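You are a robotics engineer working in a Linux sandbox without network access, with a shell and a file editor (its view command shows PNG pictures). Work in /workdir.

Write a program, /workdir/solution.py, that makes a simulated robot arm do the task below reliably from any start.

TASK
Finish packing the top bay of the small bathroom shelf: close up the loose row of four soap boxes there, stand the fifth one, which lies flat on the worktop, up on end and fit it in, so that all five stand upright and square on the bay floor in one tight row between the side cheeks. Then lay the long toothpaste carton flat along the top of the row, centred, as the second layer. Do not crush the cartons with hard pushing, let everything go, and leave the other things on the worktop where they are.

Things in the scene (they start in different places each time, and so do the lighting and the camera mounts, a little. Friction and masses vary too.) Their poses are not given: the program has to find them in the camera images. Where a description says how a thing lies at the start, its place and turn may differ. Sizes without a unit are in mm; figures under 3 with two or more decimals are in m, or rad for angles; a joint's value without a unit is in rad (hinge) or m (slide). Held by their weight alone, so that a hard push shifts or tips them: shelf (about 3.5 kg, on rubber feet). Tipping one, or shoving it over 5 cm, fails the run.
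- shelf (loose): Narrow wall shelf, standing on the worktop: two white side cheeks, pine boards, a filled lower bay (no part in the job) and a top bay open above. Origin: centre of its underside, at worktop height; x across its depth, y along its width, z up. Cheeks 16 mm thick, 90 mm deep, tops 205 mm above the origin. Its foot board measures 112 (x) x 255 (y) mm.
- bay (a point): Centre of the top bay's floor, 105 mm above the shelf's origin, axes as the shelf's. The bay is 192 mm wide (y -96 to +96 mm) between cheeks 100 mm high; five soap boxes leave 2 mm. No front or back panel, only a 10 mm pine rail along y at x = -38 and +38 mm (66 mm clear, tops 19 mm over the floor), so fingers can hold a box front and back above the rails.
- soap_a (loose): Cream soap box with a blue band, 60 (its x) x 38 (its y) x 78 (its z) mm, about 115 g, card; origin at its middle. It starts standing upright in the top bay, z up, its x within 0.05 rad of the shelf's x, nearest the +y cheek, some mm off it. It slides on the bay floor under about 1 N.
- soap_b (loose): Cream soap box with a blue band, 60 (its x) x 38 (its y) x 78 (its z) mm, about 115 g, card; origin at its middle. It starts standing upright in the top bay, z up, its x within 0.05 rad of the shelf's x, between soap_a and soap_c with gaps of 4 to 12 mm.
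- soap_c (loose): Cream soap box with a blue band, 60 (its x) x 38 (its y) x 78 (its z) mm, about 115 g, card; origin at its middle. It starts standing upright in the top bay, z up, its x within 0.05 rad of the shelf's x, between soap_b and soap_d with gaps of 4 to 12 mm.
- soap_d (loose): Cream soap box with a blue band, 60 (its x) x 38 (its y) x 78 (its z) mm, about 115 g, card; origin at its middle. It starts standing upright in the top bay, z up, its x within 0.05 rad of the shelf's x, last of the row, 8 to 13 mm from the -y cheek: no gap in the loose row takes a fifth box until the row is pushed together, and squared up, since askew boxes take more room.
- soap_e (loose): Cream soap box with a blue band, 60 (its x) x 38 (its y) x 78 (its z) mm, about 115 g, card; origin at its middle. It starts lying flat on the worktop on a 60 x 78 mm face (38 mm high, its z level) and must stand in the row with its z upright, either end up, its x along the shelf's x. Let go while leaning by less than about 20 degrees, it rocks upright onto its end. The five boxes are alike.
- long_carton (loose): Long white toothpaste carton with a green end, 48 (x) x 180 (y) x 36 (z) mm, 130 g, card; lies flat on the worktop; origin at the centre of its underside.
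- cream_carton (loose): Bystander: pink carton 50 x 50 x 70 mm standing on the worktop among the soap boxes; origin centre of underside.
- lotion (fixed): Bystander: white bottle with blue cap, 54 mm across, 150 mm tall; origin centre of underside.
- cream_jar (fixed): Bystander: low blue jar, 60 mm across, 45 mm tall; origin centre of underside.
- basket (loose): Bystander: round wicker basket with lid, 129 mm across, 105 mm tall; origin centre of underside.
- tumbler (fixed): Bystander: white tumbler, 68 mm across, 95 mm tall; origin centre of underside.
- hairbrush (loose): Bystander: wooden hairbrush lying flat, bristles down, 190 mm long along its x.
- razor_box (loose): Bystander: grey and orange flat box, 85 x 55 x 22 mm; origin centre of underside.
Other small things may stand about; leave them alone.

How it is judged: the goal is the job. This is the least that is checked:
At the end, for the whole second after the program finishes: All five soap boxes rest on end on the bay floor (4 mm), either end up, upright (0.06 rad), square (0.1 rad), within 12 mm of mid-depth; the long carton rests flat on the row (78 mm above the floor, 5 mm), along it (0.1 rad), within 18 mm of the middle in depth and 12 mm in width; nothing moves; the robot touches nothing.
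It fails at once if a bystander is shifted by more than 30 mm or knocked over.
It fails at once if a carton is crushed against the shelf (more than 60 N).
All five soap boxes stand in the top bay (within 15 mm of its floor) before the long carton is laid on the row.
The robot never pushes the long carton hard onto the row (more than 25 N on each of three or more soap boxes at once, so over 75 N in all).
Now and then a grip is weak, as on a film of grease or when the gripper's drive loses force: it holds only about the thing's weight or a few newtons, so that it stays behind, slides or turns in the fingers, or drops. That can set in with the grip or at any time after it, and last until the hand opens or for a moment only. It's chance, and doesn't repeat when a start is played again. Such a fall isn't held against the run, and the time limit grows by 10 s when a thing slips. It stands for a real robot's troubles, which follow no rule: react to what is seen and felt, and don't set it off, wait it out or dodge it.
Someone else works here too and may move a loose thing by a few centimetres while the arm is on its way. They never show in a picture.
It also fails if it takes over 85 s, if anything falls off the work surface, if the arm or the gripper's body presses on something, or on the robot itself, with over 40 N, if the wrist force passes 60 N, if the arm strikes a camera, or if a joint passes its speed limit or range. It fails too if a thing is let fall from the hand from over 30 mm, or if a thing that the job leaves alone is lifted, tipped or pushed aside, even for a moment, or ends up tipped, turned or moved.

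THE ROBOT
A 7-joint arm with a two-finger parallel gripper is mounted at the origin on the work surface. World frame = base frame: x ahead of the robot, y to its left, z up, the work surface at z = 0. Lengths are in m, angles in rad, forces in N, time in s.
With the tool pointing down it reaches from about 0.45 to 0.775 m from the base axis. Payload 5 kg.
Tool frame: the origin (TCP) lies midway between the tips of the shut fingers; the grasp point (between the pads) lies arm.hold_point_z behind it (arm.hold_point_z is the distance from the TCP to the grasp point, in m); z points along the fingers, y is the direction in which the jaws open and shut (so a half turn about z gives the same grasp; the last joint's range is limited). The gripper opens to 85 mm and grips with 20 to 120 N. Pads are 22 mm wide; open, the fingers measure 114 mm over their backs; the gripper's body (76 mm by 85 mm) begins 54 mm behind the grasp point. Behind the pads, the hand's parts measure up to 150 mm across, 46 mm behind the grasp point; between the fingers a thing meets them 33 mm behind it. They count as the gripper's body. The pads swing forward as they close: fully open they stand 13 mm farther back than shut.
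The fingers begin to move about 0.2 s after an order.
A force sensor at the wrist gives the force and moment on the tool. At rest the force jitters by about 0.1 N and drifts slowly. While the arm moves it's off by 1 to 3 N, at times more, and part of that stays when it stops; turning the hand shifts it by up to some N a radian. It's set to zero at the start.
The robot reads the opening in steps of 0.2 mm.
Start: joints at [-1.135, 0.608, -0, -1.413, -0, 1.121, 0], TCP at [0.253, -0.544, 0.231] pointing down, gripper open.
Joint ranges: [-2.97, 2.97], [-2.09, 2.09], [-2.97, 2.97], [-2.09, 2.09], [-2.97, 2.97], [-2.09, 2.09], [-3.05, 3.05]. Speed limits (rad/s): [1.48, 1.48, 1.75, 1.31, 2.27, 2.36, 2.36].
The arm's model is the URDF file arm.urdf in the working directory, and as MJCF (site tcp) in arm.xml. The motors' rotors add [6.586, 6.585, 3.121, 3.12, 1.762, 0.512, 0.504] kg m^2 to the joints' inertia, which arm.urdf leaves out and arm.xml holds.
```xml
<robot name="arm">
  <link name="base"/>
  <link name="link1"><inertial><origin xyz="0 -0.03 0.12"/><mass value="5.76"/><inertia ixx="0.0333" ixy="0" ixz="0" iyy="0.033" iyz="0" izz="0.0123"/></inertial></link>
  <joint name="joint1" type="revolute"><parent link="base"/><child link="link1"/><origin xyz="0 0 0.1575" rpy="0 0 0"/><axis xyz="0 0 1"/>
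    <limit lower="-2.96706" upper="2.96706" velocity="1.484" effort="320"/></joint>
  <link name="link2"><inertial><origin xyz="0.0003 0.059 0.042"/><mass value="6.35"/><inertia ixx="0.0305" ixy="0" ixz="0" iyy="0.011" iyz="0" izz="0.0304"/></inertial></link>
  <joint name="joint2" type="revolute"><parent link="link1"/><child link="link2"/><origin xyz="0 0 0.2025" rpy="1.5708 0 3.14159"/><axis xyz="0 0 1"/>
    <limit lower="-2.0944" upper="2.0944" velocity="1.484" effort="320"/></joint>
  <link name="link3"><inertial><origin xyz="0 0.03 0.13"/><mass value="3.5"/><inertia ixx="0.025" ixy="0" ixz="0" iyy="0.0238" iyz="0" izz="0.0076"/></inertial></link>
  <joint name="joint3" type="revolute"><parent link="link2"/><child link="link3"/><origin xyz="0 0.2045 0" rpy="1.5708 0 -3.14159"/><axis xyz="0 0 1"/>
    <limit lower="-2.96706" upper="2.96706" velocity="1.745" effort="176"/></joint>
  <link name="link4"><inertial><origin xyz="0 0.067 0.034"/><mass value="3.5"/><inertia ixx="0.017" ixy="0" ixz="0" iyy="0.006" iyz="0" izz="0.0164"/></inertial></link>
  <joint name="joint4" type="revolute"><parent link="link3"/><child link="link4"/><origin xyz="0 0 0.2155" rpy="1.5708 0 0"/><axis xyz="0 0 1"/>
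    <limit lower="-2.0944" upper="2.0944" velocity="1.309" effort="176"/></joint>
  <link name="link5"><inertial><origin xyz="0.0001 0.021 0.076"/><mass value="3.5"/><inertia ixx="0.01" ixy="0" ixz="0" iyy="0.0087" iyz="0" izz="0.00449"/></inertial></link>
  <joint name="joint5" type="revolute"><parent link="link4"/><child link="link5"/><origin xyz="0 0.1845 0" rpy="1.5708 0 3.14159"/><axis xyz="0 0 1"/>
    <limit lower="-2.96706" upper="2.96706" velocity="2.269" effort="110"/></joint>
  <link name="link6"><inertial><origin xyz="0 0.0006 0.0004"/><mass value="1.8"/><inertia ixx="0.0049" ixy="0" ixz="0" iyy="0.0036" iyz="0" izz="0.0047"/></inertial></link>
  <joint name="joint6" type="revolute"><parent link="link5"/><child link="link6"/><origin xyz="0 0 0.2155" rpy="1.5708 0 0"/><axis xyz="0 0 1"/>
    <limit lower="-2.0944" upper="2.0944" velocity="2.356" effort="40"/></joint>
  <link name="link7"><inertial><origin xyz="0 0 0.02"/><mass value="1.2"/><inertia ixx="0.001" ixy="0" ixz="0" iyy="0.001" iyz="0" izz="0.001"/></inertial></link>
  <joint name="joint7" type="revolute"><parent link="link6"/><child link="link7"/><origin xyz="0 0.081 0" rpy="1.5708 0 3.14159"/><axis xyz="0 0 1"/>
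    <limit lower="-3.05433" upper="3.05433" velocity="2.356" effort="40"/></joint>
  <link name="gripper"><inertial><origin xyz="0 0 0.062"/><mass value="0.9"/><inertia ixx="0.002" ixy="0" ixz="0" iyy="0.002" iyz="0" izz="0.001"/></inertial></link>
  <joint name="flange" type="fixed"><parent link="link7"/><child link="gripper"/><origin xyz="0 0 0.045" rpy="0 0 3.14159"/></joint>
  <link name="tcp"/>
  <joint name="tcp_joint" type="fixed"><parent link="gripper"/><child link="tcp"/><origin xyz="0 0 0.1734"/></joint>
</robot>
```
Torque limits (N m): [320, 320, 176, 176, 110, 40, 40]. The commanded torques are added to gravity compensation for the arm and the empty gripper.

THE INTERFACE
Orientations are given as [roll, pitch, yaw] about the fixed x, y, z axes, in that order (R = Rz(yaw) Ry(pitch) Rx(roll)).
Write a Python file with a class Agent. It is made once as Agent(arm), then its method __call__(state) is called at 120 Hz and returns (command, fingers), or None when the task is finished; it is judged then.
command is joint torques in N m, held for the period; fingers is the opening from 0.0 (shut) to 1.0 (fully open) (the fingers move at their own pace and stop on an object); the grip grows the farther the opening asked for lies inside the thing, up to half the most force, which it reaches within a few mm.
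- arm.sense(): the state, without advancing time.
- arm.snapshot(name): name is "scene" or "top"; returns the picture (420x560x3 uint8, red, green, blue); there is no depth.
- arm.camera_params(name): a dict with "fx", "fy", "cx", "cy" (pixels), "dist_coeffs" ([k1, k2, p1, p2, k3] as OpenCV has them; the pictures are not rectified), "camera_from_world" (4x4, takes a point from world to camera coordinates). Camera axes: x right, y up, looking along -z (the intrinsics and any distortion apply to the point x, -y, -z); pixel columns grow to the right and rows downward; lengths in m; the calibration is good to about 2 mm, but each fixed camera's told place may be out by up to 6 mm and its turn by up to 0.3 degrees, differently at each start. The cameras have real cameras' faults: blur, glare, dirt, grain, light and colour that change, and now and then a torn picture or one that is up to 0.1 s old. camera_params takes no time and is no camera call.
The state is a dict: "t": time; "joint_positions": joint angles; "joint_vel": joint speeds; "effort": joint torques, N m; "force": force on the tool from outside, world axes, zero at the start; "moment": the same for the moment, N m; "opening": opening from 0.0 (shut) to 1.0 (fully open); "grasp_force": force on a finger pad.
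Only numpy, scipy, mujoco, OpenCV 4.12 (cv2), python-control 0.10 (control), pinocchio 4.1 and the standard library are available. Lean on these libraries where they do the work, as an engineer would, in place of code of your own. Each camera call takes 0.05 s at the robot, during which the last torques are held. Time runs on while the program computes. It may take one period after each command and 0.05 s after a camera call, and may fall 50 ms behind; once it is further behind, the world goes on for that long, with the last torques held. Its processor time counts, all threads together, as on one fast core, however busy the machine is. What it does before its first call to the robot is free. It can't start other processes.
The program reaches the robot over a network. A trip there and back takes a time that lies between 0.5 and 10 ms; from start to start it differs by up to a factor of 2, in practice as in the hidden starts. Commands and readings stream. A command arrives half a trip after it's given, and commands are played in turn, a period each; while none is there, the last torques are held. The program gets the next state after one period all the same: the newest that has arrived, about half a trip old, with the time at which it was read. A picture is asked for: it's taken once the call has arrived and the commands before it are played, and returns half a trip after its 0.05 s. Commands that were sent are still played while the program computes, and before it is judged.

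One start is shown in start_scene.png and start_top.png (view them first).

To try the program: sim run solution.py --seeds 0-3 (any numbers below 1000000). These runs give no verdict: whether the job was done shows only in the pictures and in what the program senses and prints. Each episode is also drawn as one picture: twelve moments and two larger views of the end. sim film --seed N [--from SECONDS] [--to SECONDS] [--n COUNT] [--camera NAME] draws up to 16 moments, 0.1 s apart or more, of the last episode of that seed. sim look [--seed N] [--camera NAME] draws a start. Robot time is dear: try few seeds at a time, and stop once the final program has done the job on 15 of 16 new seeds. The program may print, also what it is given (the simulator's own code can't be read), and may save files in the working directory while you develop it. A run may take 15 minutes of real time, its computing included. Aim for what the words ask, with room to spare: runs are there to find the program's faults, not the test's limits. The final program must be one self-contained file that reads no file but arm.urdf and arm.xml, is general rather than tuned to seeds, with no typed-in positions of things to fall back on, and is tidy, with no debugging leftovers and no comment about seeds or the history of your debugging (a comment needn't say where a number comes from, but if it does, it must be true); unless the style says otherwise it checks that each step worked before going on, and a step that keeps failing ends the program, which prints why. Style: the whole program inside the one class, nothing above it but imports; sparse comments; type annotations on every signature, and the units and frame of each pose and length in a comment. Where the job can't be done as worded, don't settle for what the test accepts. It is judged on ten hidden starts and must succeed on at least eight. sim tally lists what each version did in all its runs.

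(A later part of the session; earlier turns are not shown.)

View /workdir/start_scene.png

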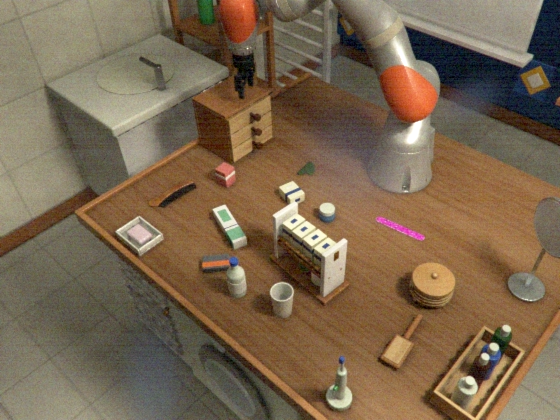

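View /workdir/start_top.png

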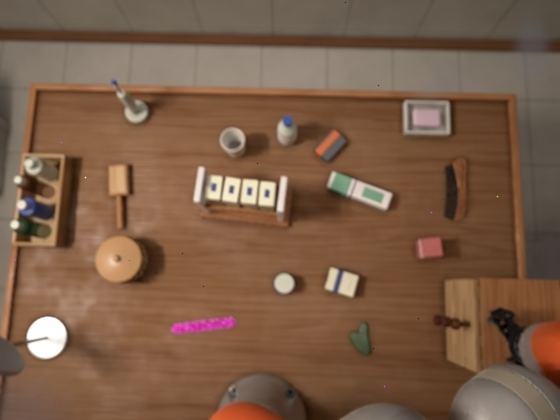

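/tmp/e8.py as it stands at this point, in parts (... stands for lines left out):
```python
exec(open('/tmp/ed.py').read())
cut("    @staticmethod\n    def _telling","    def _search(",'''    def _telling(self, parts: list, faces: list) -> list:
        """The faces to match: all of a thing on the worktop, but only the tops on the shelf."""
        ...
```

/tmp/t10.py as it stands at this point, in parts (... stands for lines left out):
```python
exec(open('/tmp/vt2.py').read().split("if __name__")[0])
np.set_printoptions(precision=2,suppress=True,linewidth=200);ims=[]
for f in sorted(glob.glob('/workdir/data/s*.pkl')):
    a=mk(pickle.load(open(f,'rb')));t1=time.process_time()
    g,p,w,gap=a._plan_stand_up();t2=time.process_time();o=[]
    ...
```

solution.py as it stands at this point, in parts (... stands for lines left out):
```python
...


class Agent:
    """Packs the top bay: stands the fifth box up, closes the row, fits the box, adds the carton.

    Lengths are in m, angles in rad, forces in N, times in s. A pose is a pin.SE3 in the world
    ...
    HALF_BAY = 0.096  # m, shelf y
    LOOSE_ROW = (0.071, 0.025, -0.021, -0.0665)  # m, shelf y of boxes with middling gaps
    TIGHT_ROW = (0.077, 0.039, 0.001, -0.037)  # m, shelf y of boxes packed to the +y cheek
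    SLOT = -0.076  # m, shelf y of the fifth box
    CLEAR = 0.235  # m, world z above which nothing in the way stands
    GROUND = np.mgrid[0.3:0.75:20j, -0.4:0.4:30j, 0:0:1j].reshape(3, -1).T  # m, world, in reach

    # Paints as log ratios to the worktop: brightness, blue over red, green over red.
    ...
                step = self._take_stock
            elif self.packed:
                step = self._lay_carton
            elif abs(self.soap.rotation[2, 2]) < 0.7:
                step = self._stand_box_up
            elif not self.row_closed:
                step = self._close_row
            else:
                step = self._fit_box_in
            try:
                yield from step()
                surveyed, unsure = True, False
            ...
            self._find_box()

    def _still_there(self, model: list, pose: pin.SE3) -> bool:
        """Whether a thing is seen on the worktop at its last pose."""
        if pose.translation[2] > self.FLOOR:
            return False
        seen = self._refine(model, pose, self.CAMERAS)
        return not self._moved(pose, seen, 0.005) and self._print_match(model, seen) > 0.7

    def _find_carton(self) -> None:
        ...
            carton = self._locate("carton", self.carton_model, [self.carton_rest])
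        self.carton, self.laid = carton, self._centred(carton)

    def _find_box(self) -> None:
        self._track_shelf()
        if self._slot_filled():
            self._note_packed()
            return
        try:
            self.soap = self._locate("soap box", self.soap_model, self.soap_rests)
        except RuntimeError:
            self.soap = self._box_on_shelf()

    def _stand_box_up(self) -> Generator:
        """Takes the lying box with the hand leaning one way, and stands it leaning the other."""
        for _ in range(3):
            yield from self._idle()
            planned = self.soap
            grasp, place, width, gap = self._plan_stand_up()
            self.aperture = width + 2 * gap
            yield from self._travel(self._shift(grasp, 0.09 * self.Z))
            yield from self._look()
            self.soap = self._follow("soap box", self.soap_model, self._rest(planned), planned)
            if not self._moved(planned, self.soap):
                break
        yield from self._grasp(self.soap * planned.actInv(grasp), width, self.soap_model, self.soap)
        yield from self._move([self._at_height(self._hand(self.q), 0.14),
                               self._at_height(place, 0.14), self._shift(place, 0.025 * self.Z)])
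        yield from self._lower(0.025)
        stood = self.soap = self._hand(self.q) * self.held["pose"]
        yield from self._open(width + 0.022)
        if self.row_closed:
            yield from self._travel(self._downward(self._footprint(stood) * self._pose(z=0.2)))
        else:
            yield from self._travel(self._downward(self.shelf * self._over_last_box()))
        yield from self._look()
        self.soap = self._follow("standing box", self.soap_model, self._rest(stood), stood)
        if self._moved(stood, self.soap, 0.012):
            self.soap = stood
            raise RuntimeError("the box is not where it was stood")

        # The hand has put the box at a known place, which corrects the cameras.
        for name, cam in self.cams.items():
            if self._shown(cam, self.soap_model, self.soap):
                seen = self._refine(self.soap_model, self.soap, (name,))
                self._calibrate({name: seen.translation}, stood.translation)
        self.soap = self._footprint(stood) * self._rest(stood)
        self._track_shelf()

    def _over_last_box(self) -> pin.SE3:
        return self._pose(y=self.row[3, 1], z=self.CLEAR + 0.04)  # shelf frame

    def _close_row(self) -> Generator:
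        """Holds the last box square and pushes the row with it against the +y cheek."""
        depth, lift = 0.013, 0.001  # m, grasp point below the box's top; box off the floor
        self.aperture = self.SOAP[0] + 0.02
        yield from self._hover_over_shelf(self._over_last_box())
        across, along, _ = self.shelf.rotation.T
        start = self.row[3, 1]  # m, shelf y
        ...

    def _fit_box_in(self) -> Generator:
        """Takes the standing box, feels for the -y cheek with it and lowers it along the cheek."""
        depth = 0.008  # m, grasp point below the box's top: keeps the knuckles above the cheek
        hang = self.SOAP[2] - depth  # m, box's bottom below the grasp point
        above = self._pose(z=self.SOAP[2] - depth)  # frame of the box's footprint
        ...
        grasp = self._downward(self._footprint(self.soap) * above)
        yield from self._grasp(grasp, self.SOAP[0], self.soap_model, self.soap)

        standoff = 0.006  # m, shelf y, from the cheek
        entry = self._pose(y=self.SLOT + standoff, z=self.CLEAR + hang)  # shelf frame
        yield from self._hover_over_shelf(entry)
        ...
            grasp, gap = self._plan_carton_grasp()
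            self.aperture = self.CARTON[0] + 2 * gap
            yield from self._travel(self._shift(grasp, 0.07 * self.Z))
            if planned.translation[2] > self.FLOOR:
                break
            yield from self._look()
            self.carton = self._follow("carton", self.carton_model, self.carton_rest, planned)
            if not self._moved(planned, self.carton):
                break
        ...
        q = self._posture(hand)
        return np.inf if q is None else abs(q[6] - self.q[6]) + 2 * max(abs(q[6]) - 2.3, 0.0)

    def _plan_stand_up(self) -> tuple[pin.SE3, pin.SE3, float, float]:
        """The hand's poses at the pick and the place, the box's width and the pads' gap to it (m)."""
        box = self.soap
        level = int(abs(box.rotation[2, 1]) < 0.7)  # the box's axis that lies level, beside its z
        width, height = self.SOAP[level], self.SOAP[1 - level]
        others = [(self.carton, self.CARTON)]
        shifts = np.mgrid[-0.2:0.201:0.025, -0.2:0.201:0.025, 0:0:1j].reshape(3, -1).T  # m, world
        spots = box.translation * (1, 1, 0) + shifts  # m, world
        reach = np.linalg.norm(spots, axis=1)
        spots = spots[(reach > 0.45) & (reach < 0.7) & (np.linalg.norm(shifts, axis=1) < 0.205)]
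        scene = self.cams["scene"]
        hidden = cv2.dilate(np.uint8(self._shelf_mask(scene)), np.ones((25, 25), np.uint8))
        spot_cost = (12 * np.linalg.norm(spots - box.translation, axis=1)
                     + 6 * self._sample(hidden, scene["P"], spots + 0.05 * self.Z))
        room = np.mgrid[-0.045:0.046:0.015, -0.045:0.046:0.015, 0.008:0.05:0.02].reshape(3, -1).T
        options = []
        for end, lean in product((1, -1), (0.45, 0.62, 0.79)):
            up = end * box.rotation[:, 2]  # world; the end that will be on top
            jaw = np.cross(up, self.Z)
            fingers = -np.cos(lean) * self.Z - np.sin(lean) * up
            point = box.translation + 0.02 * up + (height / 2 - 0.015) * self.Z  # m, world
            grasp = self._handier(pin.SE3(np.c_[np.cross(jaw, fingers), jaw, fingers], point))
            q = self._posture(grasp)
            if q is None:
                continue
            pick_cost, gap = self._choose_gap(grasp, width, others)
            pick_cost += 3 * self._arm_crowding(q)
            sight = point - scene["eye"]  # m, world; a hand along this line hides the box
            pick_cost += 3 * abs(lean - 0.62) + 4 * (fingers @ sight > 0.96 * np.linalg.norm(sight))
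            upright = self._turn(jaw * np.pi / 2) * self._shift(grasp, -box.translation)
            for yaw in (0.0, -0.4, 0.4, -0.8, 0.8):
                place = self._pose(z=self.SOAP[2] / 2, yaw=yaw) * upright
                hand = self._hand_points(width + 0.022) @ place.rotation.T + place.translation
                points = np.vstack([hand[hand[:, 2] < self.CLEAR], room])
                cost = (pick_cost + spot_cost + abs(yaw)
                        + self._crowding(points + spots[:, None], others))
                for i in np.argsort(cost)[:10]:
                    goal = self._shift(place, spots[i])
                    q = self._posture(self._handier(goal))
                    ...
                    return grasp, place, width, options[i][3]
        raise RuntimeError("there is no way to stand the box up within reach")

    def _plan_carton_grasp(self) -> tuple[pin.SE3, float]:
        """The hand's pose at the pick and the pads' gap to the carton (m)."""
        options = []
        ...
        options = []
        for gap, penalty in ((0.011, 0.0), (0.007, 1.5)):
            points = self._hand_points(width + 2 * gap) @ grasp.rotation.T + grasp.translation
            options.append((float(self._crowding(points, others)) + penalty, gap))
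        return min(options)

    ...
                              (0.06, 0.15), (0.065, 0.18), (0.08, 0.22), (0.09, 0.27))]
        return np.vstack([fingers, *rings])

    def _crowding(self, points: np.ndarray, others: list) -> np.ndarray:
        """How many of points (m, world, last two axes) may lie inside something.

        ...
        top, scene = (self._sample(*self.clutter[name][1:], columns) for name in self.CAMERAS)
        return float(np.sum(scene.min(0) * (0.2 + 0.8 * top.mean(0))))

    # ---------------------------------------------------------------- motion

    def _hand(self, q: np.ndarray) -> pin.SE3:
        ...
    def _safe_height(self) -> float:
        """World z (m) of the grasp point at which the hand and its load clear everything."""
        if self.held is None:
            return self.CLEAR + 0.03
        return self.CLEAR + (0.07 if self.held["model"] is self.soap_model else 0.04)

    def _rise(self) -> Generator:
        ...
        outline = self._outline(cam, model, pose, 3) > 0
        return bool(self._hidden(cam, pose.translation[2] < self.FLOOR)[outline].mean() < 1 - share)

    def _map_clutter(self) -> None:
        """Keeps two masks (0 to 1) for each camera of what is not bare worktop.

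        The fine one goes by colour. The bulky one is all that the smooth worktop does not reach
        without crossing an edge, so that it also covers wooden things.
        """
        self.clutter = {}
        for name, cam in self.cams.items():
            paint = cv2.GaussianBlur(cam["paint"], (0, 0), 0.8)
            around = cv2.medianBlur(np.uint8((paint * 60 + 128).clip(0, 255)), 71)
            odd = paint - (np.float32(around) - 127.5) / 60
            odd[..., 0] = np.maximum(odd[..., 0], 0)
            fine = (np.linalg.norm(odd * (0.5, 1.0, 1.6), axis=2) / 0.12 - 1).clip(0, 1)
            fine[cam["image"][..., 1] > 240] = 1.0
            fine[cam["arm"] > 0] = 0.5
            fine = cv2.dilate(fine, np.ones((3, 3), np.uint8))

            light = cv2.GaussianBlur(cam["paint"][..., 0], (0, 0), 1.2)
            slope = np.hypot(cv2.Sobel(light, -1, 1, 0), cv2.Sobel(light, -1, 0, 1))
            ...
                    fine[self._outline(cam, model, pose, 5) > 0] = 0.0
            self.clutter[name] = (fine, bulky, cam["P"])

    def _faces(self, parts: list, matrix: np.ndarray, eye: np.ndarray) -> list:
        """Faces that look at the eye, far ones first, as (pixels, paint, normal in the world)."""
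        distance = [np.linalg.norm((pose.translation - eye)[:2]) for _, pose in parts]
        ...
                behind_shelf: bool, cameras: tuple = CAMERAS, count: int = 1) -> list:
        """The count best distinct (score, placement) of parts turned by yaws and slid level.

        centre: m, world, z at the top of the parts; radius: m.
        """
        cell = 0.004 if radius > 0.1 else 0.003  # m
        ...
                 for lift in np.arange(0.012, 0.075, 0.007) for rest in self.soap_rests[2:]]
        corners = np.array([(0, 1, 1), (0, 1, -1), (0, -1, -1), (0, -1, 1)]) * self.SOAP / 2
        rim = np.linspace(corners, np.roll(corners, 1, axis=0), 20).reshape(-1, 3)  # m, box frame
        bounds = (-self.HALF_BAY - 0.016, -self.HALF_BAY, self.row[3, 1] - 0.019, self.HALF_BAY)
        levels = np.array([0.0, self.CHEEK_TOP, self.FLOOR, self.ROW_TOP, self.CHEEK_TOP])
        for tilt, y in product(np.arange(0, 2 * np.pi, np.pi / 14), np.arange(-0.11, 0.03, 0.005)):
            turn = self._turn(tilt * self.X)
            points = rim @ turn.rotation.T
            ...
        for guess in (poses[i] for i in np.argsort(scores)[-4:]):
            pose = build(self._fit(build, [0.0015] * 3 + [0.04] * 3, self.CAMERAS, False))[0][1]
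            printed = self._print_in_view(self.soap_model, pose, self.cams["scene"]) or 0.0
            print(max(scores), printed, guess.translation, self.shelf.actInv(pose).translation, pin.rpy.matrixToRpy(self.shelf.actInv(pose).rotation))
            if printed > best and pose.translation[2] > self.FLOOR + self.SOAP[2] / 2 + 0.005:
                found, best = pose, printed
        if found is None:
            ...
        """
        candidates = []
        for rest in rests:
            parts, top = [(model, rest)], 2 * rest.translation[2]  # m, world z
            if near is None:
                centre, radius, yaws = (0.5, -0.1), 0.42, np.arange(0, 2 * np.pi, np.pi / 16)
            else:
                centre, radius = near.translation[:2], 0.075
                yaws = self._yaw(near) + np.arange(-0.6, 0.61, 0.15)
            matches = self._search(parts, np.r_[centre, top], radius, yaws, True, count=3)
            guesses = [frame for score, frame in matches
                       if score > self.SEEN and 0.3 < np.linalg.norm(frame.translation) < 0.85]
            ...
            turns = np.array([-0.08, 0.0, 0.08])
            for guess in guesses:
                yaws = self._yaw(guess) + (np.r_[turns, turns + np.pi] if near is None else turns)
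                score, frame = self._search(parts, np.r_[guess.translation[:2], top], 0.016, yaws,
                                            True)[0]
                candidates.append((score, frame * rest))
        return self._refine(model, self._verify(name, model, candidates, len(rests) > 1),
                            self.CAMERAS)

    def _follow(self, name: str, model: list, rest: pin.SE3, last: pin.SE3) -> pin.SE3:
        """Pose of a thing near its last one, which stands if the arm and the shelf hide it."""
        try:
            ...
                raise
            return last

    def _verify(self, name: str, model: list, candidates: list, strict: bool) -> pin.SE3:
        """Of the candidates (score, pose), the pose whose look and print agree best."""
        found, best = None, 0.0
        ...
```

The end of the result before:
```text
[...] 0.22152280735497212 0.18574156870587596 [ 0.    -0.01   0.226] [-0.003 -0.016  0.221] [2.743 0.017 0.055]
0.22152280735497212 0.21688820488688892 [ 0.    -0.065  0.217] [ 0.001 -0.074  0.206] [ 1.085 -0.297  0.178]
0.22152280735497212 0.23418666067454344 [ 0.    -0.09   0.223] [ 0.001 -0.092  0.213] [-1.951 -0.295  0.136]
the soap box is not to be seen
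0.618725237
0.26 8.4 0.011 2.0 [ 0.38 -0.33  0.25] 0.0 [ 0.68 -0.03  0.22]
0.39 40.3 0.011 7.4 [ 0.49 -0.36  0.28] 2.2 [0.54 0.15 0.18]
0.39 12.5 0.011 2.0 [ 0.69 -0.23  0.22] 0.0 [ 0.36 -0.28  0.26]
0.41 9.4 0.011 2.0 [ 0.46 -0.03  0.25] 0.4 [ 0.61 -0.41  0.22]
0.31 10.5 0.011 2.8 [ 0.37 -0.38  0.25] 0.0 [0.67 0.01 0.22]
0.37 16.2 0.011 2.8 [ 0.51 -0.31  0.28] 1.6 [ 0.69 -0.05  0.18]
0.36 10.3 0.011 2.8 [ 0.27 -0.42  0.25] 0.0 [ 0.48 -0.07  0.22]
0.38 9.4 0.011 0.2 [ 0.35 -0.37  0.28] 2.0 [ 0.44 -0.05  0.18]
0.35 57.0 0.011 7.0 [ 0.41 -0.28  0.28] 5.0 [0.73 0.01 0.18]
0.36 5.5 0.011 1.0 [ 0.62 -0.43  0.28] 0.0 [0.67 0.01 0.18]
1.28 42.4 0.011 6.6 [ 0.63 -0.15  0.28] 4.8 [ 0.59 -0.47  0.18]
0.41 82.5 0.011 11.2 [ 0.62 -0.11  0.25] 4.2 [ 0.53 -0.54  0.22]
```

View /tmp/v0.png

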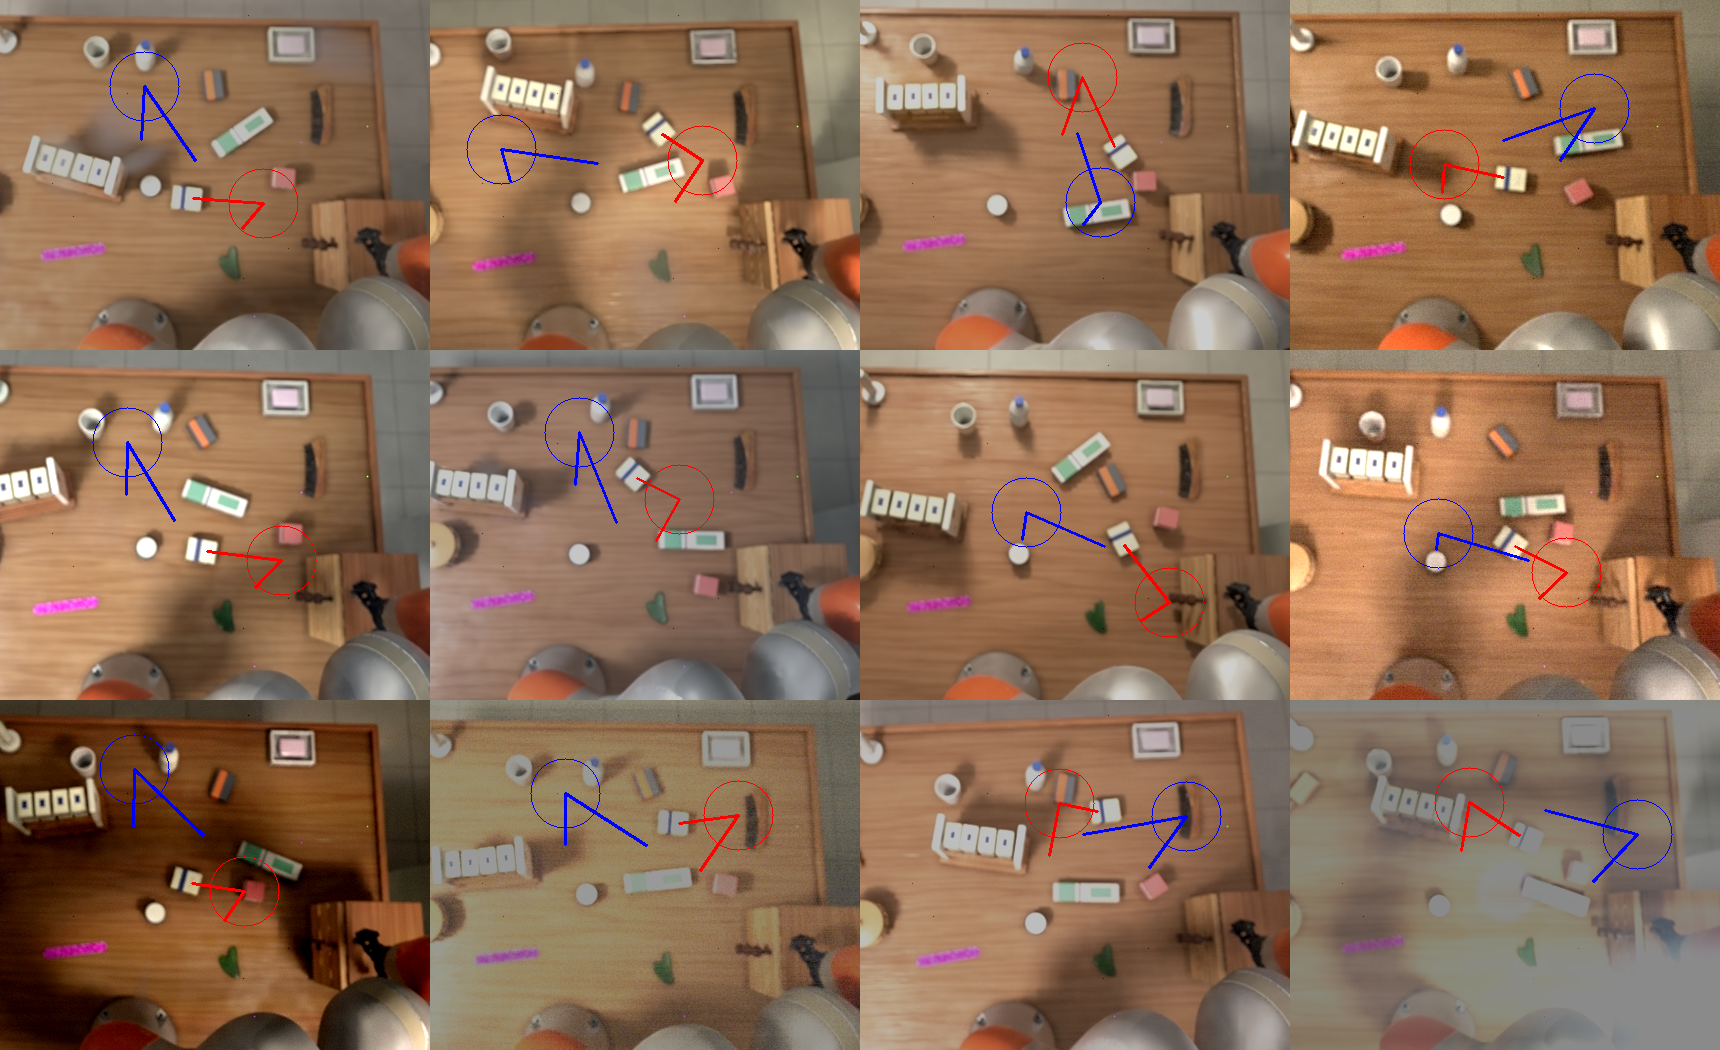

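```bash
cd /workdir; cat > /tmp/e11.py <<'E'
exec(open('/tmp/ed.py').read())
cut("    def _map_clutter","    def _faces(",'''    def _map_clutter(self) -> None:
        """Keeps, for each camera, how unlike bare worktop each pixel is (0 to 1)."""
        self.clutter = []
        for name, cam in self.cams.items():
            paint = cv2.GaussianBlur(cam["paint"], (0, 0), 0.8)
            around = cv2.medianBlur(np.uint8((paint * 60 + 128).clip(0, 255)), 71)
            odd = paint - (np.float32(around) - 127.5) / 60
            odd[..., 0] = np.maximum(odd[..., 0], 0)
            mask = (np.linalg.norm(odd * (0.5, 1.0, 1.6), axis=2) / 0.12 - 1).clip(0, 1)
            mask[cam["image"][..., 1] > 240] = 1.0
            mask[cam["arm"] > 0] = 0.5
            if name == "top":
                for model, pose in ((self.soap_model, self.soap), (self.carton_model, self.carton)):
                    mask[self._outline(cam, model, pose, 7) > 0] = 0.0
            self.clutter.append((cv2.dilate(mask, np.ones((3, 3), np.uint8)), cam["P"]))

''')
cut("    def _crowding","    # ---------------------------------------------------------------- motion",'''    def _crowding(self, points: np.ndarray, others: list) -> float:
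        """How many of points (m, world) may lie inside something.

        others: (pose, size in m) of things to avoid besides the shelf and the mapped clutter.
        """
        inside = np.minimum(*(self._sample(mask, matrix, points) for mask, matrix in self.clutter))
        inside = inside * (points[:, 2] < self.CLEAR - 0.04)
        shelf = (self.shelf * self._pose(z=self.CHEEK_TOP / 2), np.array([0.12, 0.26, 0.215]))
        for pose, size in [shelf, *others]:
            local = (points - pose.translation) @ pose.rotation
            inside = inside + 2 * np.all(np.abs(local) < size / 2 + 0.005, axis=1)
        return float(inside.sum())

''')
rep("float(self._crowding(points, others))","self._crowding(points, others)")
cut("    def _plan_stand_up","    def _plan_carton_grasp",'''    def _plan_stand_up(self) -> tuple[pin.SE3, pin.SE3, float, float]:
        """The hand's poses at the pick and on the row, the box's width and the pads' gap (m)."""
        box, hand = self.soap, self._hand(self.q)
        level = int(np.argmin(np.abs(box.rotation[2, :2])))  # the box's axis between the jaws
        width, thickness = self.SOAP[level], self.SOAP[1 - level]
        stand = self.shelf * self._pose(y=self.PERCH, z=self.ROW_TOP + self.SOAP[2] / 2)
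        options = []
        for end, slant in product((1, -1), (1.3, 1.15)):  # slant: rad, of the hand to the box's z
            up = end * box.rotation[:, 2]  # world; the end that will be on top
            if up[2] < -0.2:
                continue
            jaw = self._footprint(box * self._pose(yaw=level * np.pi / 2)).rotation[:, 0]
            jaw = jaw * np.copysign(1, jaw @ np.cross(up, self.Z))
            tilt = np.arccos(up[2])  # rad, of the box from upright
            frame = pin.SE3(np.c_[jaw, np.cross(self.Z, jaw), self.Z], box.translation)
            frame = frame * self._turn(-tilt * self.X)  # the box's middle, z up its length
            local = (self._pose(y=0.015 - thickness / 2, z=0.02)  # in that frame
                     * self._turn((min(tilt, slant) + np.pi) * self.X) * self._pose(yaw=np.pi / 2))
            cost, gap = self._choose_gap(frame * local, width, [(self.carton, self.CARTON)])
            for flip, yaw in product((0.0, np.pi), repeat=2):
                grasp, place = (base * local * self._pose(yaw=flip)
                                for base in (frame, stand * self._pose(yaw=yaw)))
                legs = self._route(self.q, [
                    *self._way(hand, grasp), self._at_height(grasp, self.CLEAR + 0.09),
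                    self._at_height(place, self.CLEAR + 0.09), self._shift(place, -0.02 * self.Z)])
                if legs is not None:
                    path = np.vstack([leg[0] for leg in legs])  # rad
                    travel = np.abs(np.diff(path, axis=0)).max(1).sum()
                    strain = max(abs(path[:, 6]).max() - 2.8, 0) + max(path[:, 3].max() + 0.6, 0)
                    options.append((cost + 0.5 * travel + 20 * strain + 3 * (1.3 - slant),
                                    grasp, place, width, gap))
        if not options:
            raise RuntimeError("there is no way to stand the box up within reach")
        self.dbg = sorted(round(o[0],1) for o in options)
        return options[int(np.argmin([option[0] for option in options]))][1:]

''')
rep("    SLOT = -0.076  # m, shelf y of the fifth box\n","    SLOT = -0.076  # m, shelf y of the fifth box\n    PERCH = 0.035  # m, shelf y where it stands on top of the row while the hand changes its grip\n")
rep('''            elif abs(self.soap.rotation[2, 2]) < 0.7:
                step = self._stand_box_up
            elif not self.row_closed:
                step = self._close_row
''','''            elif not self.row_closed:
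                step = self._close_row
            elif abs(self.soap.rotation[2, 2]) < 0.999:
                step = self._stand_box_up
''')
cut("    def _stand_box_up","    def _close_row",'''    def _stand_box_up(self) -> Generator:
        """Takes the lying box from above and, tipping the hand, stands it on top of the row.

        Up there the tipped hand and the wrist are clear of everything on the worktop.
        """
        for _ in range(3):
            yield from self._idle()
            planned = self.soap
            grasp, place, width, gap = self._plan_stand_up()
            self.aperture = width + 2 * gap
            yield from self._travel(self._shift(grasp, 0.09 * self.Z))
            yield from self._look()
            self.soap = self._follow("soap box", self.soap_model, planned)
            if not self._moved(planned, self.soap):
                break
        yield from self._grasp(self.soap * planned.actInv(grasp), width, self.soap_model, self.soap)
        yield from self._travel(self._shift(place, 0.03 * self.Z))
        yield from self._lower(0.03)
        stood = self._hand(self.q) * self.held["pose"]
        self.soap = stood = self._at_height(self._footprint(stood) * self._rest(stood),
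                                            self.ROW_TOP + self.SOAP[2] / 2)
        yield from self._open(width + 0.022)
        yield from self._travel(self._shift(self._top_grasp(stood), 0.075 * self.Z))
        yield from self._look()
        seen = self._refine(self.soap_model, stood, ("scene",))
        if self._moved(stood, seen, 0.012) or self._print_match(self.soap_model, seen) < 0.6:
            raise RuntimeError("the box is not seen where it was stood")

        # The hand has put the box at a known place, which corrects the cameras.
        self._calibrate({"scene": seen.translation}, stood.translation)
        corrected = self._refine(self.soap_model, stood, ("scene",)).translation  # m, world
        self.soap = pin.SE3(stood.rotation, corrected)
        self.shelf = self._shift(self.shelf, corrected - seen.translation)

    def _top_grasp(self, box: pin.SE3) -> pin.SE3:
        return self._downward(self._at_height(
            self._footprint(box), box.translation[2] + self.SOAP[2] / 2 - self.PINCH))

''')
rep("self._hover_over_shelf(self._over_last_box())","self._hover_over_shelf(self._pose(y=self.row[3, 1], z=self.CLEAR + 0.04))")
cut("        depth = 0.008  # m, grasp point below","        standoff =",'''        hang = self.SOAP[2] - self.PINCH  # m, box's bottom below the grasp point
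        self.aperture = self.SOAP[0] + 0.02
        for _ in range(3):
            planned = self.soap
            yield from self._travel(self._shift(self._top_grasp(planned), 0.075 * self.Z))
            yield from self._look()
            self.soap = self._follow("standing box", self.soap_model, planned)
            if not self._moved(planned, self.soap):
                break
        yield from self._grasp(self._top_grasp(self.soap), self.SOAP[0], self.soap_model, self.soap)

''')
rep("    CLEAR = 0.235","    PINCH = 0.008  # m, grasp point below its top: the knuckles stay above the cheek\n    CLEAR = 0.235")
rep('self._follow("carton", self.carton_model, self.carton_rest, planned)','self._follow("carton", self.carton_model, planned)')
rep("            if planned.translation[2] > self.FLOOR:\n                break\n","")
cut("    def _follow(","    def _verify(",'''    def _follow(self, name: str, model: list, last: pin.SE3) -> pin.SE3:
        """Pose of a thing near its last one, which stands if the arm and the shelf hide it."""
        if last.translation[2] > self.FLOOR and self._still_there(model, last):
            return last
        try:
            return self._locate(name, model, [self._footprint(last).actInv(last)], last)
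        except RuntimeError:
            if any(self._shown(cam, model, last, 0.6) for cam in self.cams.values()):
                raise
            return last

''')
rep('''            parts, top = [(model, rest)], 2 * rest.translation[2]  # m, world z
''','''            parts, z = [(model, rest)], rest.translation[2]  # m, world
''')
rep("np.r_[centre, top], radius, yaws, True, count=3)","np.r_[centre, z], radius, yaws, z < self.FLOOR, count=3)")
rep("np.r_[guess.translation[:2], top], 0.016, yaws,\n                                            True)[0]","np.r_[guess.translation[:2], z], 0.016, yaws,\n                                            z < self.FLOOR)[0]")
rep("centre: m, world, z at the top of the parts;","centre: m, world, z at about the height of the faces to match;")
rep('''        """Whether a thing is seen on the worktop at its last pose."""
        if pose.translation[2] > self.FLOOR:
            return False
''','')
rep("self._print_match(model, seen) > 0.7","self._print_match(model, seen) > 0.6")
rep('''    def _find_box(self) -> None:
        self._track_shelf()
''','''    def _find_box(self) -> None:
        row = self.row
        self._track_shelf()
        self.row = row  # the box may lie on the row and hide it
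''')
rep("np.arange(-0.11, 0.03, 0.005)","np.arange(-0.11, 0.11, 0.005)")
rep("self.HALF_BAY)\n        levels = np.array([0.0, self.CHEEK_TOP, self.FLOOR, self.ROW_TOP, self.CHEEK_TOP])","self.HALF_BAY)\n        levels = np.array([0.0, self.CHEEK_TOP, self.FLOOR, self.ROW_TOP, self.CHEEK_TOP])")
cut("            print(max(scores)","            if printed > best and pose.tr","")
rep("            return self.CLEAR + 0.03\n","            box_top = 0.0 if self.packed else self.soap.translation[2] + 0.06  # m, world z\n            return max(self.CLEAR, box_top) + 0.03\n")
rep("Packs the top bay: stands the fifth box up, closes the row, fits the box, adds the carton.","Packs the top bay: closes the row, stands the fifth box up, fits it in, adds the carton.")
save()
E
python /tmp/e11.py; cat > /tmp/t10.py <<'E'
exec(open('/tmp/vt2.py').read().split("if __name__")[0])
np.set_printoptions(precision=2,suppress=True,linewidth=200)
for f in sorted(glob.glob('/workdir/data/s*.pkl')):
    a=mk(pickle.load(open(f,'rb')));a.q=a._posture(a._downward(a.shelf*a._pose(y=-.037,z=.275)));t1=time.process_time()
    g,p,w,gap=a._plan_stand_up();t2=time.process_time()
    print(round(t2-t1,2),np.array(a.dbg[:4]),len(a.dbg),gap,g.rotation[:,2],p.rotation[:,2],g.translation-a.soap.translation,a.shelf.actInv(p.translation),a.shelf.actInv(p*g.actInv(a.soap)).rotation[:,2],a._posture(p))
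    so=a.soap;n=[]
    for r in a.soap_rests[:2]:
      for y in np.arange(0,3.1,.4):
        a.soap=a._pose(*so.translation[:2],0,y)*r
        try:a._plan_stand_up();n.append(len(a.dbg))
        except RuntimeError:n.append(0)
    print('    ',n)
E
OMP_NUM_THREADS=1 python /tmp/t10.py
```

```text
0.06 [2.6 2.9] 2 0.011 [ 0.04  0.41 -0.91] [-0.22 -0.89 -0.41] [-0.   -0.02  0.  ] [-0.    0.04  0.24] [ 0.  0. -1.] [ 0.68  1.03  0.   -1.13 -0.63  1.96 -0.57]
     [2, 2, 2, 1, 1, 1, 0, 2, 0, 0, 0, 0, 0, 0, 0, 0]
0.06 [ 2.   2.6 16.5 20.2] 4 0.011 [ 0.21  0.16 -0.96] [ 0.2   0.94 -0.27] [-0.02 -0.01  0.  ] [-0.    0.03  0.24] [-0. -0. -1.] [-0.23  1.    0.   -1.31  1.35  1.41  0.85]
     [6, 6, 5, 2, 3, 4, 2, 6, 6, 6, 5, 3, 3, 4, 2, 6]
0.06 [ 1.7  2.1  3.1 14.7] 6 0.011 [-0.22 -0.15 -0.96] [-0.05  0.96 -0.27] [0.02 0.01 0.  ] [0.   0.03 0.24] [-0.  0.  1.] [-0.09  0.99  0.   -1.33  1.28  1.48 -2.33]
     [8, 9, 6, 4, 6, 6, 8, 8, 8, 9, 6, 6, 6, 6, 8, 8]
0.09 [2.  2.4 3.  3.5] 6 0.011 [-0.03 -0.27 -0.96] [ 0.19  0.94 -0.27] [0.   0.02 0.  ] [-0.    0.03  0.24] [-0.  0.  1.] [-0.01  0.75  0.   -1.88  1.61  1.24 -2.61]
     [6, 4, 2, 2, 2, 3, 5, 5, 6, 4, 2, 2, 2, 3, 5, 5]
0.11 [2.8 3.  3.3 3.5] 9 0.011 [ 0.07  0.4  -0.91] [ 0.2  -0.89 -0.41] [-0.   -0.02  0.  ] [-0.    0.04  0.24] [-0.  0. -1.] [ 0.88  1.19  0.   -0.8  -0.88  1.92 -0.88]
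     [4, 4, 4, 3, 3, 3, 4, 9, 4, 4, 4, 3, 3, 3, 3, 8]
0.07 [3.2 4.1 4.3 5.6] 4 0.011 [-0.18 -0.2  -0.96] [ 0.1   0.96 -0.27] [0.01 0.01 0.  ] [-0.    0.03  0.24] [0. 0. 1.] [-0.01  0.8   0.   -1.76  1.49  1.3  -2.54]
     [6, 6, 6, 2, 4, 4, 6, 6, 6, 6, 6, 2, 4, 4, 6, 6]
0.1 [3.2 4.4 6.1 7.4] 4 0.011 [-0.24 -0.12 -0.96] [ 0.13  0.95 -0.27] [0.02 0.01 0.  ] [0.   0.03 0.24] [-0.  0.  1.] [-0.01  0.72  0.   -1.95  1.55  1.28 -2.66]
     [6, 6, 4, 4, 4, 4, 5, 5, 6, 6, 4, 4, 4, 4, 5, 5]
0.1 [3.2 3.9 3.9 3.9] 8 0.011 [ 0.24  0.33 -0.91] [-0.06 -0.91 -0.41] [-0.01 -0.02  0.  ] [0.   0.04 0.24] [-0.  0. -1.] [ 0.59  1.22  0.   -0.72 -0.89  1.95 -0.92]
     [9, 6, 4, 3, 4, 6, 6, 8, 9, 6, 4, 3, 4, 6, 6, 8]
0.1 [17.5 18.1 18.2 18.3] 10 0.011 [ 0.1   0.39 -0.91] [ 0.12 -0.9  -0.41] [-0.01 -0.02  0.  ] [0.   0.04 0.24] [ 0.  0. -1.] [ 0.71  1.28  0.   -0.6  -0.96  1.92 -1.02]
     [11, 6, 6, 4, 4, 4, 8, 10, 9, 4, 4, 3, 3, 3, 6, 8]
0.1 [2.7 3.3 3.4 3.9] 11 0.011 [ 0.02  0.27 -0.96] [ 0.13 -0.95 -0.27] [-0.   -0.02  0.  ] [0.   0.04 0.24] [ 0. -0. -1.] [ 0.87  1.09  0.   -1.11 -0.88  1.94 -0.7 ]
     [11, 9, 6, 4, 6, 6, 4, 10, 11, 8, 6, 4, 6, 6, 4, 10]
0.09 [2.6 3.  3.6 3.7] 11 0.011 [ 0.02 -0.27 -0.96] [ 0.16  0.95 -0.27] [-0.    0.02  0.  ] [-0.    0.03  0.24] [-0. -0.  1.] [-0.33  0.82  0.   -1.72  1.29  1.43 -2.54]
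     [11, 8, 6, 4, 4, 6, 4, 10, 11, 8, 6, 4, 4, 6, 4, 10]
0.09 [15.6 17.1 20.8 22.2] 10 0.011 [-0.1  -0.25 -0.96] [ 0.21  0.94 -0.27] [0.01 0.02 0.  ] [-0.    0.03  0.24] [ 0. -0.  1.] [-0.35  0.91  0.   -1.52  1.3   1.45 -2.42]
     [11, 11, 11, 6, 8, 8, 4, 10, 9, 9, 9, 4, 6, 6, 3, 8]
```

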